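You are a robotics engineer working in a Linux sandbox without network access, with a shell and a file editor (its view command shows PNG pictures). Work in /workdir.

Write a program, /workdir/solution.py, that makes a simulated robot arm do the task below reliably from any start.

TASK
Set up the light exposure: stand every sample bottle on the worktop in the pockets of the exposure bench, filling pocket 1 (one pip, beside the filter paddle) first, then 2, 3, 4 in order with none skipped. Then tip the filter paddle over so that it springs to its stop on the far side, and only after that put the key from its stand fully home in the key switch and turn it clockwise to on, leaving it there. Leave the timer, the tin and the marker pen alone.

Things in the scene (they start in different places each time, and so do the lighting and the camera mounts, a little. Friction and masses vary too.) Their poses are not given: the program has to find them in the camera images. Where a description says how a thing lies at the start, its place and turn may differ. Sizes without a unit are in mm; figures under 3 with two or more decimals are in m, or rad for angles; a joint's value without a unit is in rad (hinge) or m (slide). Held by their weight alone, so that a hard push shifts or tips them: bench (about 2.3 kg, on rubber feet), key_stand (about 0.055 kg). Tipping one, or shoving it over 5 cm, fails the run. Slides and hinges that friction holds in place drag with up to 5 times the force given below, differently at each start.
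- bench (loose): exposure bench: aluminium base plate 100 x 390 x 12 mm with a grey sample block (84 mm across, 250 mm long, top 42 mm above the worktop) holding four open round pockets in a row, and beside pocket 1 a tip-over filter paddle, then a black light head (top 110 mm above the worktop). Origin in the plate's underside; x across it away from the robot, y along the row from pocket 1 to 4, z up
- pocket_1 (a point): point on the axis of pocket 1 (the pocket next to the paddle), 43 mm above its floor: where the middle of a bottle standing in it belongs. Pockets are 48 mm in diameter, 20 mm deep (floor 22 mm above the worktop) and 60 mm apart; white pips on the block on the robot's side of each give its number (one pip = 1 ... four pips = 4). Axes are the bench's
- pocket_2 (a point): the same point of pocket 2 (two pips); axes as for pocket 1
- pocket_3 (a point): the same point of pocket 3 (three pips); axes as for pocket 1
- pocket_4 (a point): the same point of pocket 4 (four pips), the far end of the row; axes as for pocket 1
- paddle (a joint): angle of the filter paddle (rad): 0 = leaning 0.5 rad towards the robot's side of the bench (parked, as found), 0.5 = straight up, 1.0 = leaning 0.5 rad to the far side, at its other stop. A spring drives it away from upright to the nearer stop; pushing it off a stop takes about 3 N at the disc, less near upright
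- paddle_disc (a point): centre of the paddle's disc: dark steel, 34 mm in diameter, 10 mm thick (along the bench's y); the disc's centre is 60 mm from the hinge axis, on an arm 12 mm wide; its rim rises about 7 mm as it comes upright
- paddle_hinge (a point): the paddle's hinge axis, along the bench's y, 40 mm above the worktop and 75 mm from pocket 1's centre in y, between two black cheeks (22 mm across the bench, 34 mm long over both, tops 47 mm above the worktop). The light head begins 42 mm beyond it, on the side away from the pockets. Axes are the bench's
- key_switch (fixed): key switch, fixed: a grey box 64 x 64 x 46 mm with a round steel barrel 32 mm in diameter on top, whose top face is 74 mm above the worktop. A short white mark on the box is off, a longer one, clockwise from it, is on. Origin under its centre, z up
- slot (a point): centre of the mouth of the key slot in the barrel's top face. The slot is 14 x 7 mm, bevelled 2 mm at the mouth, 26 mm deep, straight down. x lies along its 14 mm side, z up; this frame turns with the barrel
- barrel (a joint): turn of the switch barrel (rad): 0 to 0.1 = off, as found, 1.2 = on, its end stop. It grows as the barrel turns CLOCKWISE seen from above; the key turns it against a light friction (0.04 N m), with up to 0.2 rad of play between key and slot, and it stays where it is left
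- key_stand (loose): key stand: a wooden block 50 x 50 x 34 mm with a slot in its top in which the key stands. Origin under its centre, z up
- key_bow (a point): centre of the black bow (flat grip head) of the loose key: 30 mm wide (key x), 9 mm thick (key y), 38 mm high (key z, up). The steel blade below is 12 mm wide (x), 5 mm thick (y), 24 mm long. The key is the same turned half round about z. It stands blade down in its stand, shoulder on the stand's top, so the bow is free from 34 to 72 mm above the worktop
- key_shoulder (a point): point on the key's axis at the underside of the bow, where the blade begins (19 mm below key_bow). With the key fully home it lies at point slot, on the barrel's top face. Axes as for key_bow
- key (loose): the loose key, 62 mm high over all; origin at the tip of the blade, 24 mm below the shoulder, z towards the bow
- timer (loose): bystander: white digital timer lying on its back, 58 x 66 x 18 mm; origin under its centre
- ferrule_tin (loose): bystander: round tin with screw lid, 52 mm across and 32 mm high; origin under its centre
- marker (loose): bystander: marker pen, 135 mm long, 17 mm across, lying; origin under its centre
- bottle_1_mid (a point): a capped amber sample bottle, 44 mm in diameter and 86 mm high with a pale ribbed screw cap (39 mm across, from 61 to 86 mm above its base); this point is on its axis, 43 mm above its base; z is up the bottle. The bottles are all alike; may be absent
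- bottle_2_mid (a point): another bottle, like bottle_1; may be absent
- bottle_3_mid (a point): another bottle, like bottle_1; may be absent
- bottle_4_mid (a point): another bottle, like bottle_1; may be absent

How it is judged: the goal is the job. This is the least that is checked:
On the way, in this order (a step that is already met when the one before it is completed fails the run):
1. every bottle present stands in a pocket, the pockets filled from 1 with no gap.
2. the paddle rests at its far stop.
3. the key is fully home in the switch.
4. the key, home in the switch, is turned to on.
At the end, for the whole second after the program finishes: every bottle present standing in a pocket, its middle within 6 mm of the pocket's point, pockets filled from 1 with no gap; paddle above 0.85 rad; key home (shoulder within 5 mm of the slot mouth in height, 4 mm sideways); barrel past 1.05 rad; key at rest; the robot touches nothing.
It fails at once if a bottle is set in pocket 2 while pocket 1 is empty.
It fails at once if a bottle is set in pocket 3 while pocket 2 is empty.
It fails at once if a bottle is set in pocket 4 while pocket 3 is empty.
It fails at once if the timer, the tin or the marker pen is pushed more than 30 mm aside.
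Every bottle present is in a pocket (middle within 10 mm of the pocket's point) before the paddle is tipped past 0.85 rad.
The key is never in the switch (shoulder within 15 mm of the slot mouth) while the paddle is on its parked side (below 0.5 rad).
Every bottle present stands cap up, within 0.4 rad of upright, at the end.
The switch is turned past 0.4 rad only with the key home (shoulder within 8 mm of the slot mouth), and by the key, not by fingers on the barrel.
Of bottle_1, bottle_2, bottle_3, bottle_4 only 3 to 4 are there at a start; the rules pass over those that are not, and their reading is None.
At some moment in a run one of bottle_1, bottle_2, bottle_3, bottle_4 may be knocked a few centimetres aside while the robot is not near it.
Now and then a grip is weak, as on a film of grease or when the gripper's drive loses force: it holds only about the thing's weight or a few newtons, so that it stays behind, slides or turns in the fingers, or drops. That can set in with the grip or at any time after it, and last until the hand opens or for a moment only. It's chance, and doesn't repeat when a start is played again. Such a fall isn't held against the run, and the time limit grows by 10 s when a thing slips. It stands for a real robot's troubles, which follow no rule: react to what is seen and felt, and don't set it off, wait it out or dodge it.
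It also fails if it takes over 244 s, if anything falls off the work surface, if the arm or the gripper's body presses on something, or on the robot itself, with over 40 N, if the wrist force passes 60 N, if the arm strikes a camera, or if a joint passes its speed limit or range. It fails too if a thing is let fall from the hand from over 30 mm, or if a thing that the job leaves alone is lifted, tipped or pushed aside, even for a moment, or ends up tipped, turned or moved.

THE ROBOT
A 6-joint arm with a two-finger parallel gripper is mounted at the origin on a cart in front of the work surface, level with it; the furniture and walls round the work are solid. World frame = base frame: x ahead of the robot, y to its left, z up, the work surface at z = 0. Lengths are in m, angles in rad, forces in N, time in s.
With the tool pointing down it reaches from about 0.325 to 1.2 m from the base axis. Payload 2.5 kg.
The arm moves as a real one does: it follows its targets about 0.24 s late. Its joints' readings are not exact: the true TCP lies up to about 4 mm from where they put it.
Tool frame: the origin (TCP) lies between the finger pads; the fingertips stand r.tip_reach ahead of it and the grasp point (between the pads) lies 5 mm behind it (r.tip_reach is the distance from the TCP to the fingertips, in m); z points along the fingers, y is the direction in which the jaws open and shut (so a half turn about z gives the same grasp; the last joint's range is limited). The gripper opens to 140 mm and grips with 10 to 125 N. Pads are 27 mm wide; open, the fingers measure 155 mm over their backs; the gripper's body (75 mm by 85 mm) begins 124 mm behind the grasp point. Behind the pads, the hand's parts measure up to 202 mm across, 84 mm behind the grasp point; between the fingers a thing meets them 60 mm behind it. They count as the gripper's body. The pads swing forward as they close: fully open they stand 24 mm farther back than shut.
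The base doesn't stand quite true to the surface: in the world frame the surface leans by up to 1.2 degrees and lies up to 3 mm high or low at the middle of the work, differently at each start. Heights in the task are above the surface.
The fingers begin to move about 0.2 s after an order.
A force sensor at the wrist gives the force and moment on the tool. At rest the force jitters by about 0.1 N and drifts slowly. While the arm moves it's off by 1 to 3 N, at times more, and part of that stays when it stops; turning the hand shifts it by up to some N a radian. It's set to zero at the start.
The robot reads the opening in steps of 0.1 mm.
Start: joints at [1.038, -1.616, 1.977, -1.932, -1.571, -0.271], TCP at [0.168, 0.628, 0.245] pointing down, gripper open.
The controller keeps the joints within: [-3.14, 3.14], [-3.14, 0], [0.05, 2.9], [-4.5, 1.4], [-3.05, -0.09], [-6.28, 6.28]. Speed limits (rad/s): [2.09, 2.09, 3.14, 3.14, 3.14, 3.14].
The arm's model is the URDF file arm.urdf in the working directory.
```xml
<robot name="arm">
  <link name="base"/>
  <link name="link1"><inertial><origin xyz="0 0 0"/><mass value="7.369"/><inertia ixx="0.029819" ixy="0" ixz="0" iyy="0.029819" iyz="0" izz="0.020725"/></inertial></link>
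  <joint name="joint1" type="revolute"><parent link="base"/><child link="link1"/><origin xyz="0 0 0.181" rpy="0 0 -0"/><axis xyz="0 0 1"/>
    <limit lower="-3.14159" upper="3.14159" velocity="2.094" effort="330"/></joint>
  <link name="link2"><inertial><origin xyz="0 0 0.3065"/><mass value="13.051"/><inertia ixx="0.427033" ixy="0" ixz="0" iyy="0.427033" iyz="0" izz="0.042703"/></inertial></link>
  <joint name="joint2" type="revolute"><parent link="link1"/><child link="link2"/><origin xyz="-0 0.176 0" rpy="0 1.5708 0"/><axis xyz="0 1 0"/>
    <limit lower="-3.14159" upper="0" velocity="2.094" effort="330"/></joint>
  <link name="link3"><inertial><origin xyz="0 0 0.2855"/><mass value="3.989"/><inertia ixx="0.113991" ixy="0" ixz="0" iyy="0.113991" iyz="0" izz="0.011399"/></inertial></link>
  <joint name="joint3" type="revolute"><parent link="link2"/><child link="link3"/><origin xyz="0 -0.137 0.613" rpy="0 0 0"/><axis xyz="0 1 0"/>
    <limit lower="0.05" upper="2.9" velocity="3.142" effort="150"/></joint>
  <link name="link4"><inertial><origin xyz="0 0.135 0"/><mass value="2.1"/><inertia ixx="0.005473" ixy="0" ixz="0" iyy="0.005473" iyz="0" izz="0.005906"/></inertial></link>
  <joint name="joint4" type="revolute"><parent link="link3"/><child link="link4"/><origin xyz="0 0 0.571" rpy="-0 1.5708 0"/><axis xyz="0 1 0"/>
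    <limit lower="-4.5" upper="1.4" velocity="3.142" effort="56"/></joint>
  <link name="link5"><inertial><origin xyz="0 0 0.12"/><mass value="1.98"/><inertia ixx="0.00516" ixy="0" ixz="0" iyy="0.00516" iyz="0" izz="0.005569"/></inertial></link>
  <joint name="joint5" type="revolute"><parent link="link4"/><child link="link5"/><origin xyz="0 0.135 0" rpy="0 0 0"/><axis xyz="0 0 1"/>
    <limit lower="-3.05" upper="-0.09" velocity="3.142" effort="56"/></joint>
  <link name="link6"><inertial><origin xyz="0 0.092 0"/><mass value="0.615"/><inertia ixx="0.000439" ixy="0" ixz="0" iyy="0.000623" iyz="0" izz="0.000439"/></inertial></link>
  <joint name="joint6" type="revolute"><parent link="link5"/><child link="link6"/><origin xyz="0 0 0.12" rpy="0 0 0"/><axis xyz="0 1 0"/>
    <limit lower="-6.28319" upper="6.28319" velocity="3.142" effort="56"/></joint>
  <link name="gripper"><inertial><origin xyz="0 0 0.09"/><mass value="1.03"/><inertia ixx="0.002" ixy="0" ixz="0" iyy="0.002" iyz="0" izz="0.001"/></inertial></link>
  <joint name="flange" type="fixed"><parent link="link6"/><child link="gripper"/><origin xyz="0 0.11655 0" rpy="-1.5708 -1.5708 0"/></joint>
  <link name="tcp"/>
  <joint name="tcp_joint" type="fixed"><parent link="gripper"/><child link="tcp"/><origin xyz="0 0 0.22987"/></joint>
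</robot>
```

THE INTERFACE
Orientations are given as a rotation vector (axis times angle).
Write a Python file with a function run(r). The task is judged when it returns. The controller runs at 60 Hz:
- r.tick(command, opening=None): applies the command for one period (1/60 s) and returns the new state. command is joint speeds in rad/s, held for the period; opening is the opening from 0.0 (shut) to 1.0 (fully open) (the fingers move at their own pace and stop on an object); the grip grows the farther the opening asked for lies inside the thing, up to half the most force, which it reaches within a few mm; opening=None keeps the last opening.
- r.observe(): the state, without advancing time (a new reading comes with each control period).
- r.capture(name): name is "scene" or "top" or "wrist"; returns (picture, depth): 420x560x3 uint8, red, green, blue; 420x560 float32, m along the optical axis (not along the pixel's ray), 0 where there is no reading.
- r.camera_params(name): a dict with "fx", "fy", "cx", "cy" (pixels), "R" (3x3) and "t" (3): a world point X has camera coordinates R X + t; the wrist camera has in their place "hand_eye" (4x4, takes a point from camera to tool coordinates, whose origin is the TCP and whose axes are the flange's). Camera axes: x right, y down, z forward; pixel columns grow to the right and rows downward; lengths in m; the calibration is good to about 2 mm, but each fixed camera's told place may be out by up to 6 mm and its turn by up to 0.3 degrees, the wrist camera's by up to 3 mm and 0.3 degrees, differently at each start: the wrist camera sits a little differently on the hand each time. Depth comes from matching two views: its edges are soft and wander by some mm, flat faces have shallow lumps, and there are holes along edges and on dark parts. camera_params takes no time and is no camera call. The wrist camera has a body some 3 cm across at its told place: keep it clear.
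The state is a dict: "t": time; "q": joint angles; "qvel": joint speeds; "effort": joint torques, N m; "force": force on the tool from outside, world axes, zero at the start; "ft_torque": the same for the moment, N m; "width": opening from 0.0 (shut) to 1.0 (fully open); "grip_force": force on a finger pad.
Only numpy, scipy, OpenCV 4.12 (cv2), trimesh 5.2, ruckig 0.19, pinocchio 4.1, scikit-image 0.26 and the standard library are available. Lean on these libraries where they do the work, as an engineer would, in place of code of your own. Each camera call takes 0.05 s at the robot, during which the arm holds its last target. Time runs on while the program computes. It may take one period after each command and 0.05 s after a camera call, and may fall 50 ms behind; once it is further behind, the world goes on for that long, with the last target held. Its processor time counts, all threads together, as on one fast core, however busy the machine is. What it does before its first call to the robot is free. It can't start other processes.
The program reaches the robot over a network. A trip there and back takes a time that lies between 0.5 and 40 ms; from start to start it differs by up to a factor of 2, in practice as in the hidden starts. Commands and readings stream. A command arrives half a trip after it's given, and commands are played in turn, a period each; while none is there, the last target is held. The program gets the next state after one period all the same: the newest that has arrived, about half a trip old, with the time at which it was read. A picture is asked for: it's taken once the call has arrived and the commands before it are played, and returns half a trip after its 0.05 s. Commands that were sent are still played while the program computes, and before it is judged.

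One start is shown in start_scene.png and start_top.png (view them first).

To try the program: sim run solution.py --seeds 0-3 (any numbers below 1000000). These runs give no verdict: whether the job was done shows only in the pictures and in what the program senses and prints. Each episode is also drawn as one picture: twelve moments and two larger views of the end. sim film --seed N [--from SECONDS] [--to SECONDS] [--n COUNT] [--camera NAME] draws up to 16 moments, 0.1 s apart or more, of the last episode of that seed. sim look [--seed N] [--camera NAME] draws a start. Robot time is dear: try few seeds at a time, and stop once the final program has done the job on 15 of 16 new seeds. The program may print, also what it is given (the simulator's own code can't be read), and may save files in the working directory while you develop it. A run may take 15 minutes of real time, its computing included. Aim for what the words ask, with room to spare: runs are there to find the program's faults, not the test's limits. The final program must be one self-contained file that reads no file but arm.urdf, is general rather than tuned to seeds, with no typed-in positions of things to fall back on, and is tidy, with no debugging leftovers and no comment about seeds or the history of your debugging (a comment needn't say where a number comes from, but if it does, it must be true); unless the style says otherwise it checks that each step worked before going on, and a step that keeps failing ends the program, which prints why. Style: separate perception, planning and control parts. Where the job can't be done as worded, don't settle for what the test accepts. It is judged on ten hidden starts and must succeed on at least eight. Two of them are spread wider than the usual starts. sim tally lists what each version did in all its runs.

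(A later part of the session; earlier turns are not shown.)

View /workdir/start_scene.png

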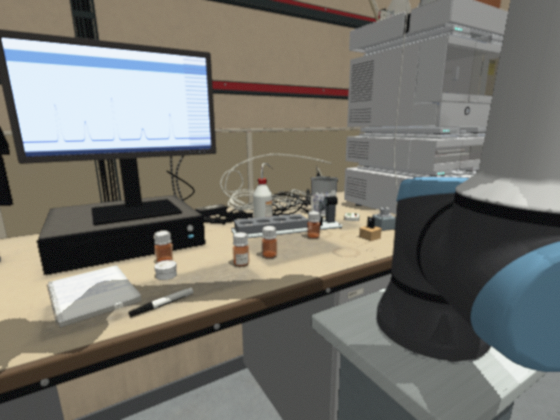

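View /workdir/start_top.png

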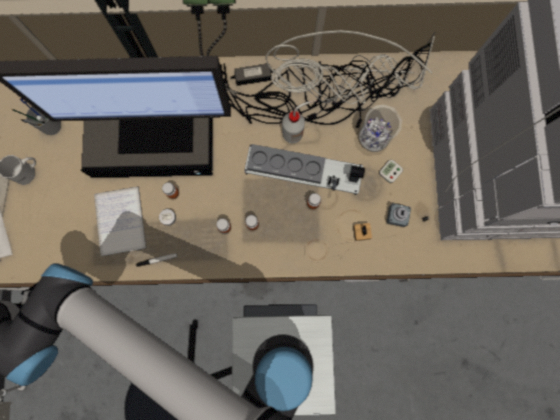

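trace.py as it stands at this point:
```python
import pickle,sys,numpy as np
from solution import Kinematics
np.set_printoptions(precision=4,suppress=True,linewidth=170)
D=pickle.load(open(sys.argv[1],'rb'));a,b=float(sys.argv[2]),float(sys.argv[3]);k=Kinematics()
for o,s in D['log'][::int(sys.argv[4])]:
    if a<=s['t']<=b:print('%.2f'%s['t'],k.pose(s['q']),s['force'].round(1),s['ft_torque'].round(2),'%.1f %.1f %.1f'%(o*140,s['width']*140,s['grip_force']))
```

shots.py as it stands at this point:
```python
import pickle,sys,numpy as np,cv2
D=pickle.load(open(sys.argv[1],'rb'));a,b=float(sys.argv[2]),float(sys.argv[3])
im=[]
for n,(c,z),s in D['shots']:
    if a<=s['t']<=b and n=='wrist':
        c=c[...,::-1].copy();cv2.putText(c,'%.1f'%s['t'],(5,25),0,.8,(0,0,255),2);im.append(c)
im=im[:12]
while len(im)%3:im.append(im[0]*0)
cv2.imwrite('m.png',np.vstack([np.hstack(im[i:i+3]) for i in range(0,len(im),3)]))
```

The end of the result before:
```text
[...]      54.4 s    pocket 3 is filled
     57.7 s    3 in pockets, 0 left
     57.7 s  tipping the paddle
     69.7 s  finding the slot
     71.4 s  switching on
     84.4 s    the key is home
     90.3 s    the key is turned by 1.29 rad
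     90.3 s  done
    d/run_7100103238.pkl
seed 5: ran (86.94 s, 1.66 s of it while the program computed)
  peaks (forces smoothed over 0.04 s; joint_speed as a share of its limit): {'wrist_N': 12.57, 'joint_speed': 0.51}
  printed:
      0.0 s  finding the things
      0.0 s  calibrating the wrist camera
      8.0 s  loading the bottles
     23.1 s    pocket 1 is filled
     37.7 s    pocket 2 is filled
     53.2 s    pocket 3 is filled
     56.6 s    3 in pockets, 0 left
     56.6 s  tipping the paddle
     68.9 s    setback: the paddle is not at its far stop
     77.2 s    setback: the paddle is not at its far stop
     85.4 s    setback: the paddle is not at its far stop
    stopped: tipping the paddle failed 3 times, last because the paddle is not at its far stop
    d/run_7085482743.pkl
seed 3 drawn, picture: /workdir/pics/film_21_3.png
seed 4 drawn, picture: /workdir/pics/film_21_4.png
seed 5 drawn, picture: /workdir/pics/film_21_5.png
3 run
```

```bash
cd /workdir; wc -l solution.py; grep -n '^class\|^def' solution.py | tr '\n' ' '; ls -la d/run*; python trace.py d/run_7085482743.pkl 61.5 67.5 9;  python shots.py d/run_7085482743.pkl 57 90; sim film --seed 3 --from 88 --to 118 --n 16 --camera wrist
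```

View /workdir/m.png

View /workdir/pics/part_2_3.png

```text
1572 solution.py
50:class StepFailed(Exception): 54:class GiveUp(Exception): 60:def heading(angle): 64:def rot2(angle): 69:def wrap(angle, period=2 * np.pi): 73:def transform(matrix, points): 77:def turn_between(a, b): 82:def hand_pose(xy, z, yaw, pitch=0.0): 86:def at_height(pose, z): 90:def shifted(pose, offset): 94:def pose_matrix(pose): 102:def placing(tool_point, point, yaw, pitch=0.0): 108:def in_tool(pose, points): 112:def tip_reach(gap): 118:class Bench: 134:class Bottle: 147:class Kinematics: 193:def grid_index(xy): 198:def distance_from(xy, points=GRID_XY): 202:class View: 256:def fit_worktop(view): 272:def levelling(normal, point): 280:class Cameras: 357:class Survey: 455:def refine_bench(view, bench, reach=0.004, least=3): 489:def find_discs(points, mask, radius): 502:def find_caps(view, xy, reach, base=0.0): 510:def cap_in_hand(view, hand_eye): 520:def fit_bottle(view, xy, background, others): 559:def find_disc(view, bench): 569:def find_dark_bar(view, xy, z, reach, length, width): 594:def find_slot(view, xy): 602:def find_upright_key(view, xy, shoulder): 612:def find_flat_key(view): 635:class Obstacles: 687:def hand_spheres(gap, camera): 701:def bottle_spheres(bottle): 708:def key_spheres(tip, axis): 713:def yaws_near(yaw): 718:def both_ways(yaw, near): 723:def leaning_holds(tilt, direction): 731:class Planner: 919:class Arm: 1118:class Job: 1568:def run(r): -rw-r--r-- 1 agent agent 63012882 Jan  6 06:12 d/run_5922366253.pkl
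-rw-r--r-- 1 agent agent 37372880 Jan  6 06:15 d/run_6117675786.pkl
-rw-r--r-- 1 agent agent 63116100 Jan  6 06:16 d/run_6195200704.pkl
-rw-r--r-- 1 agent agent 51294967 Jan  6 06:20 d/run_6429554897.pkl
-rw-r--r-- 1 agent agent 59604666 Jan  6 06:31 d/run_7085482743.pkl
-rw-r--r-- 1 agent agent 58074988 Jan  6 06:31 d/run_7100103238.pkl
-rw-r--r-- 1 agent agent 67108864 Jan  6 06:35 d/run_7318606171.pkl
61.58 [ 0.626  -0.0939  0.1479  1.8878  0.0152] [ 0.  -0.1 -0. ] [-0.04 -0.    0.  ] 0.0 0.0 0.0
61.73 [ 0.6259 -0.0938  0.1479  1.8876  0.0151] [-0.  -0.5  0.2] [-0.07  0.02  0.  ] 0.0 0.0 0.0
61.88 [ 0.626  -0.0939  0.1471  1.8875  0.015 ] [ 0.  -0.3  0.4] [-0.07  0.   -0.  ] 0.0 0.0 0.0
62.03 [ 0.6261 -0.0939  0.141   1.8876  0.0148] [-0.3 -1.   0.7] [-0.08  0.02  0.  ] 0.0 0.0 0.0
62.18 [ 0.6262 -0.0937  0.128   1.8875  0.0149] [-0.7  0.1  0.1] [-0.07  0.01 -0.01] 0.0 0.0 0.0
62.33 [ 0.6262 -0.0935  0.1117  1.8875  0.0151] [0.3 0.1 0.7] [-0.08  0.02  0.  ] 0.0 0.0 0.0
62.48 [ 0.6262 -0.0932  0.0959  1.8875  0.0153] [-0.1  0.1 -0.3] [-0.07  0.02  0.  ] 0.0 0.0 0.0
62.63 [ 0.626  -0.0929  0.0855  1.8875  0.0155] [-0.3 -0.3 -0.3] [-0.07  0.02  0.  ] 0.0 0.0 0.0
62.78 [ 0.626  -0.0928  0.082   1.8875  0.0154] [ 0.  -0.1  0.1] [-0.07  0.    0.01] 0.0 0.0 0.0
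62.93 [ 0.6261 -0.0928  0.0818  1.8875  0.0152] [ 0.1 -0.5  0.3] [-0.08  0.02  0.01] 0.0 0.0 0.0
63.08 [ 0.627  -0.0925  0.0819  1.8875  0.0152] [-0.4 -0.5 -0.1] [-0.09  0.04  0.01] 0.0 0.0 0.0
63.23 [ 0.6299 -0.0916  0.0819  1.8875  0.0152] [-0.1 -0.4  0.4] [-0.06  0.01 -0.  ] 0.0 0.0 0.0
63.38 [ 0.6323 -0.0908  0.082   1.8875  0.0151] [-0.2 -0.   0.5] [-0.06  0.01 -0.01] 0.0 0.0 0.0
63.53 [ 0.6327 -0.0907  0.082   1.8875  0.0152] [-0.4 -0.1  0.2] [-0.07  0.02 -0.01] 0.0 0.0 0.0
63.68 [ 0.6332 -0.0905  0.0824  1.8875  0.0153] [-0.4 -0.5 -0.3] [-0.08  0.05 -0.  ] 0.0 0.0 0.0
63.83 [ 0.6353 -0.0899  0.0845  1.8875  0.0152] [-0.4  0.2 -0.1] [-0.07  0.03 -0.01] 0.0 0.0 0.0
63.98 [ 0.6379 -0.0891  0.087   1.8875  0.0152] [-0.3 -0.3  0.4] [-0.05  0.02 -0.  ] 0.0 0.0 0.0
64.13 [ 0.6405 -0.0882  0.0896  1.8875  0.0152] [-0.4 -0.9 -0.2] [-0.06  0.02 -0.  ] 0.0 0.0 0.0
64.28 [ 0.6432 -0.0874  0.0921  1.8875  0.0152] [-0.1 -0.3 -0.4] [-0.07  0.01 -0.01] 0.0 0.0 0.0
64.43 [ 0.6458 -0.0866  0.0947  1.8875  0.0151] [-0.  -0.1 -0.1] [-0.05  0.02 -0.  ] 0.0 0.0 0.0
64.58 [ 0.648  -0.086   0.0968  1.8875  0.0151] [-0.2 -0.3  0.3] [-0.06  0.   -0.01] 0.0 0.0 0.0
64.73 [ 0.6486 -0.0857  0.0974  1.8876  0.0151] [-0.4 -0.2  0.2] [-0.06  0.02 -0.01] 0.0 0.0 0.0
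64.88 [ 0.6489 -0.0856  0.0976  1.8875  0.0152] [-0.2 -0.3 -0.1] [-0.06  0.04  0.  ] 0.0 0.0 0.0
65.03 [ 0.6508 -0.085   0.0987  1.8875  0.0152] [-0.7 -0.3  0.3] [-0.07  0.04 -0.01] 0.0 0.0 0.0
65.18 [ 0.6544 -0.0839  0.1007  1.8875  0.0152] [-0.4 -0.5  0.1] [-0.07  0.01  0.  ] 0.0 0.0 0.0
65.33 [ 0.6582 -0.0827  0.1029  1.8875  0.0152] [-0.5 -0.2 -0.1] [-0.06  0.02 -0.  ] 0.0 0.0 0.0
65.48 [ 0.6617 -0.0816  0.1049  1.8875  0.0151] [ 0.1 -0.2  0.2] [-0.07 -0.01  0.01] 0.0 0.0 0.0
65.63 [ 0.6636 -0.081   0.1059  1.8876  0.015 ] [-0.4 -0.1  0.1] [-0.06  0.01 -0.01] 0.0 0.0 0.0
65.78 [ 0.6639 -0.0808  0.1061  1.8875  0.0151] [-0.3 -0.1  0.1] [-0.08  0.04 -0.01] 0.0 0.0 0.0
65.93 [ 0.665  -0.0805  0.1063  1.8875  0.0152] [-0.4 -0.2  0.3] [-0.08  0.06 -0.01] 0.0 0.0 0.0
66.08 [ 0.6688 -0.0792  0.107   1.8875  0.0152] [-0.3 -0.2 -0.3] [-0.07  0.04 -0.  ] 0.0 0.0 0.0
66.23 [ 0.6742 -0.0775  0.108   1.8875  0.0152] [ 0.  -0.2 -0.5] [-0.06  0.    0.  ] 0.0 0.0 0.0
66.38 [ 0.6787 -0.0761  0.1089  1.8875  0.0151] [ 0.1 -0.1  0.1] [-0.06 -0.02 -0.  ] 0.0 0.0 0.0
66.53 [ 0.6805 -0.0755  0.1092  1.8876  0.0151] [-0.2 -0.5  0.2] [-0.07  0.01 -0.01] 0.0 0.0 0.0
66.68 [ 0.6805 -0.0755  0.1092  1.8875  0.0152] [-0.2 -0.2 -0. ] [-0.07 -0.01 -0.  ] 0.0 0.0 0.0
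66.83 [ 0.6781 -0.0763  0.1092  1.8876  0.0152] [-0.1  0.1  0.2] [-0.04 -0.01 -0.  ] 0.0 0.0 0.0
66.98 [ 0.6742 -0.0775  0.1091  1.8875  0.0152] [-0.3 -0.5 -0.2] [-0.07  0.05 -0.  ] 0.0 0.0 0.0
67.13 [ 0.6731 -0.0779  0.1092  1.8875  0.0152] [-0.2 -0.2  0.1] [-0.07  0.01  0.01] 0.0 0.0 0.0
67.28 [ 0.6728 -0.0779  0.112   1.8875  0.0155] [-0.1  0.  -0.9] [-0.06 -0.    0.01] 0.0 0.0 0.0
67.43 [ 0.673  -0.0781  0.1237  1.8875  0.0154] [-0.5 -0.5  0.4] [-0.06  0.02 -0.  ] 0.0 0.0 0.0
picture: /workdir/pics/part_2_3.png
```

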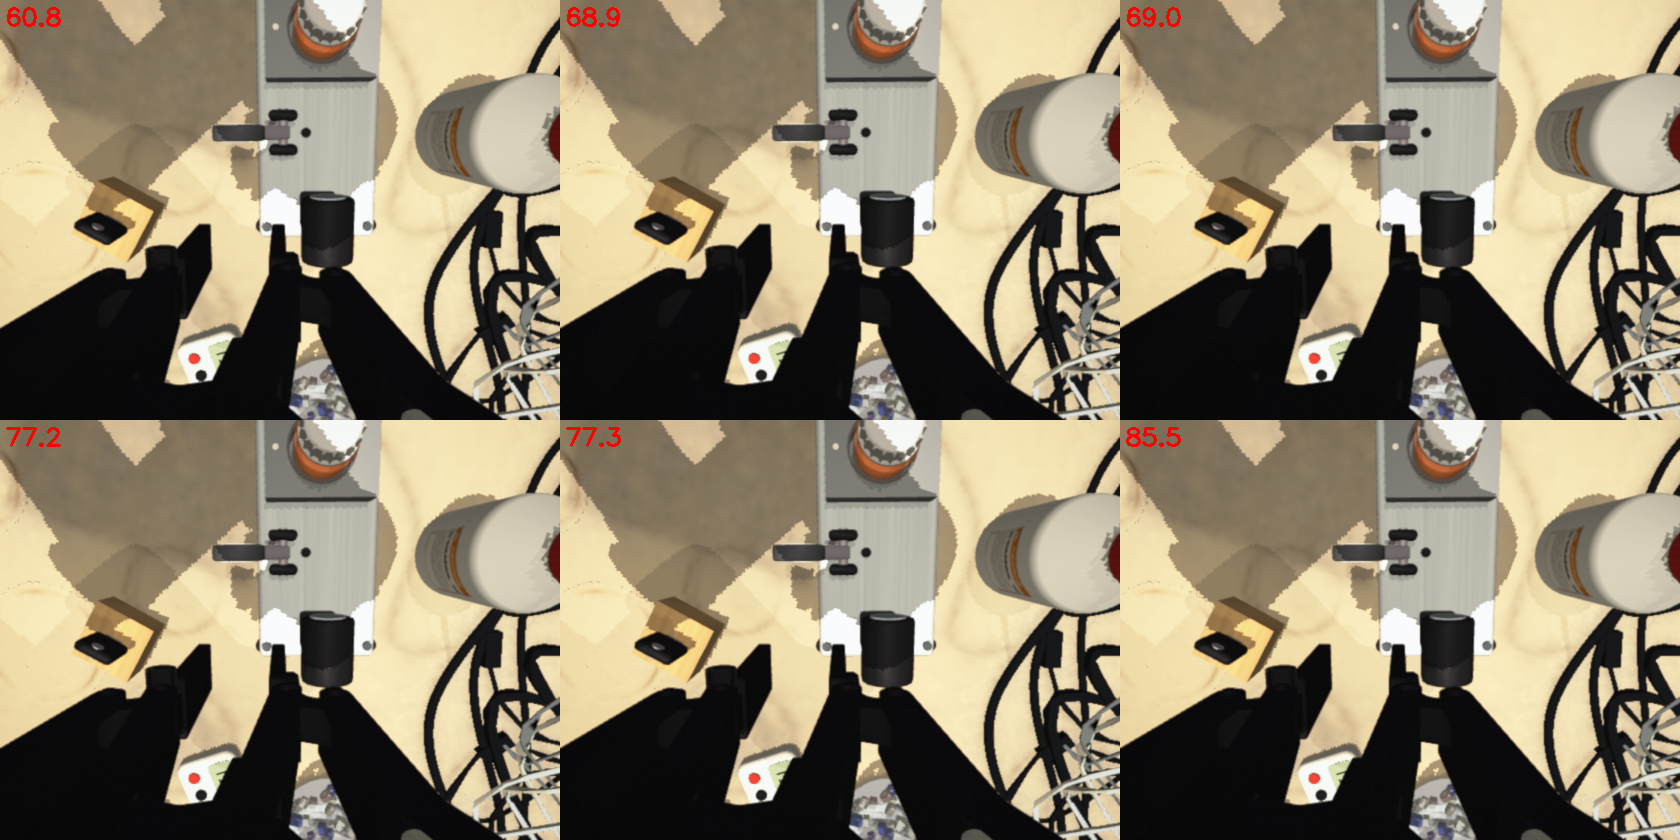

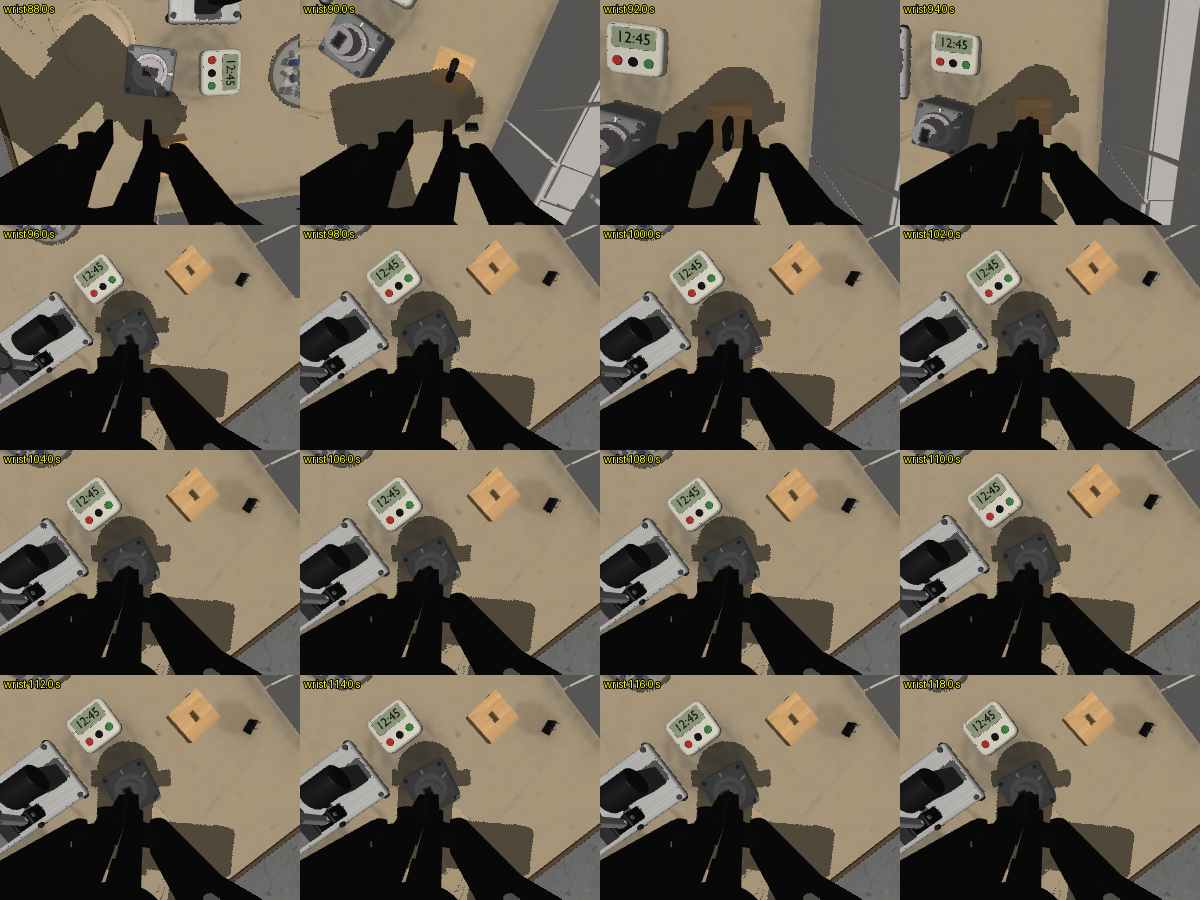

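```bash
cd /workdir; python - <<'E'
import pickle
u=pickle._Unpickler(open('d/run_7318606171.pkl','rb'))
try:u.load()
except Exception as e:print(e)
log=None;shots=[]
for v in u.memo.values():
    if isinstance(v,tuple) and len(v)==3 and isinstance(v[0],str) and v[0] in('wrist','top') and isinstance(v[2],dict):shots.append(v)
    if isinstance(v,list) and len(v)>5000:log=v
import glob
P=[pickle.load(open(f,'rb')) for f in sorted(glob.glob('d/top_*'))][0]
print(len(shots),shots[-1][2]['t'],len(log))
pickle.dump(dict(log=log,shots=shots,p=dict(top=P['p'],wrist=P['w'])),open('d/run_s3.pkl','wb'))
E
rm d/run_7318606171.pkl; python shots.py d/run_s3.pkl 87 200; sim film --seed 3 --from 148 --to 172 --n 12 --camera wrist; python trace.py d/run_s3.pkl 164 168 8
```

View /workdir/m.png

View /workdir/pics/part_3_3.png

```text

37 78.2083 12834
picture: /workdir/pics/part_3_3.png
164.10 [ 0.3122 -0.2464  0.134   0.6663  0.6404] [ 0.1 -0.6  1. ] [-0.88  1.15 -0.  ] 44.0 44.0 0.0
164.23 [ 0.2997 -0.2491  0.134   0.781   0.6777] [-0.5  0.1  0. ] [-1.06  1.09 -0.  ] 44.0 44.0 0.0
164.37 [ 0.2871 -0.2518  0.134   0.8959  0.7146] [-0.  -0.  -0.5] [-1.22  1.02 -0.01] 44.0 44.0 0.0
164.50 [ 0.2748 -0.2546  0.1338  1.0082  0.7505] [-0.  -0.2 -0.3] [-1.41  0.92 -0.02] 44.0 44.0 0.0
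164.63 [ 0.2652 -0.257   0.1336  1.0956  0.7795] [ 0.2  0.1 -0.2] [-1.56  0.82 -0.03] 44.0 44.0 0.0
164.77 [ 0.2602 -0.2584  0.1334  1.1405  0.7952] [ 0.2 -0.4  0.1] [-1.6   0.77 -0.03] 44.0 44.0 0.0
164.90 [ 0.2591 -0.2587  0.1334  1.1508  0.7991] [-0.   0.1  0.2] [-1.55  0.74 -0.03] 44.0 44.0 0.0
165.03 [ 0.2591 -0.2589  0.1302  1.1516  0.7992] [0.5 0.4 1.3] [-1.45  0.69 -0.03] 44.0 44.0 0.0
165.17 [ 0.2594 -0.2589  0.1164  1.1513  0.7992] [0.1 0.3 0.3] [-1.57  0.75 -0.03] 44.0 44.0 0.0
165.30 [ 0.2597 -0.2585  0.1038  1.1511  0.8   ] [ 0.6  0.3 -1.1] [-1.65  0.79 -0.03] 44.0 44.0 0.0
165.43 [ 0.2598 -0.2584  0.101   1.151   0.8   ] [0.1 0.2 0.1] [-1.58  0.75 -0.03] 44.0 44.0 0.0
165.57 [ 0.2598 -0.2584  0.1007  1.151   0.7997] [0.1 0.2 0.2] [-1.56  0.75 -0.02] 44.0 44.0 0.0
165.70 [ 0.2598 -0.2585  0.1006  1.151   0.7996] [-0.1  0.3  0.4] [-1.53  0.74 -0.03] 44.0 44.0 0.0
165.83 [ 0.2599 -0.2586  0.098   1.151   0.7993] [0.2 0.  0.6] [-1.51  0.72 -0.02] 44.0 44.0 0.0
165.97 [ 0.2601 -0.2586  0.0901  1.151   0.7992] [0.1 0.9 0.6] [-1.51  0.72 -0.03] 44.0 44.0 0.0
166.10 [ 0.2604 -0.2586  0.0773  1.151   0.7993] [ 0.1  0.  -0.6] [-1.54  0.74 -0.03] 44.0 44.0 0.0
166.23 [ 0.2607 -0.2586  0.0627  1.151   0.7995] [ 0.8  0.5 -0.2] [-1.56  0.74 -0.02] 44.0 44.0 0.0
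166.37 [ 0.261  -0.2585  0.048   1.151   0.7995] [-0.2  0.1 -0.2] [-1.56  0.75 -0.02] 44.0 44.0 0.0
166.50 [ 0.2614 -0.2584  0.0333  1.151   0.7996] [ 0.3  0.9 -0.3] [-1.57  0.75 -0.03] 44.0 44.0 0.0
166.63 [ 0.2617 -0.2582  0.0202  1.1509  0.7997] [ 0.   0.  -0.1] [-1.61  0.77 -0.03] 44.0 44.0 0.0
166.77 [ 0.2619 -0.258   0.012   1.1509  0.7998] [ 0.3 -0.2 -0.2] [-1.61  0.77 -0.04] 44.0 44.0 0.0
166.90 [ 0.262  -0.2579  0.0092  1.1508  0.8001] [-1.   0.6 13.6] [ 1.42 -0.65  0.3 ] 44.0 44.0 6.9
167.03 [ 0.262  -0.258   0.0091  1.1508  0.8001] [-1.6  1.3 16.6] [ 2.3  -0.91  0.52] 44.0 44.0 8.4
167.17 [ 0.262  -0.258   0.0091  1.1508  0.8   ] [-1.9  1.  15.8] [ 2.12 -0.83  0.5 ] 44.0 44.0 8.0
167.30 [ 0.262  -0.258   0.0091  1.1508  0.7999] [-1.7  1.2 15.3] [ 1.99 -0.77  0.49] 44.0 44.0 7.7
167.43 [ 0.262  -0.258   0.0092  1.1508  0.7999] [-1.6  1.1 15. ] [ 1.94 -0.75  0.48] 44.0 44.0 7.5
167.57 [ 0.262  -0.258   0.0092  1.1508  0.7999] [-1.7  1.  15.1] [ 1.91 -0.74  0.48] 44.0 44.0 7.5
167.70 [ 0.262  -0.258   0.0092  1.1508  0.7999] [-1.7  1.  14.8] [ 1.86 -0.71  0.47] 44.0 44.0 7.4
167.83 [ 0.2619 -0.2579  0.0106  1.1509  0.7999] [ 0.1  0.  -0.7] [-1.63  0.79 -0.03] 44.0 44.0 0.0
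167.97 [ 0.2617 -0.2579  0.0197  1.1509  0.8002] [ 0.1  0.2 -0.9] [-1.65  0.78 -0.03] 44.0 44.0 0.0
Traceback (most recent call last):
  File "/workdir/shots.py", line 9, in <module>
    cv2.imwrite('m.png',np.vstack([np.hstack(im[i:i+3]) for i in range(0,len(im),3)]))
                        ~~~~~~~~~^^^^^^^^^^^^^^^^^^^^^^^^^^^^^^^^^^^^^^^^^^^^^^^^^^^^
ValueError: need at least one array to concatenate
```

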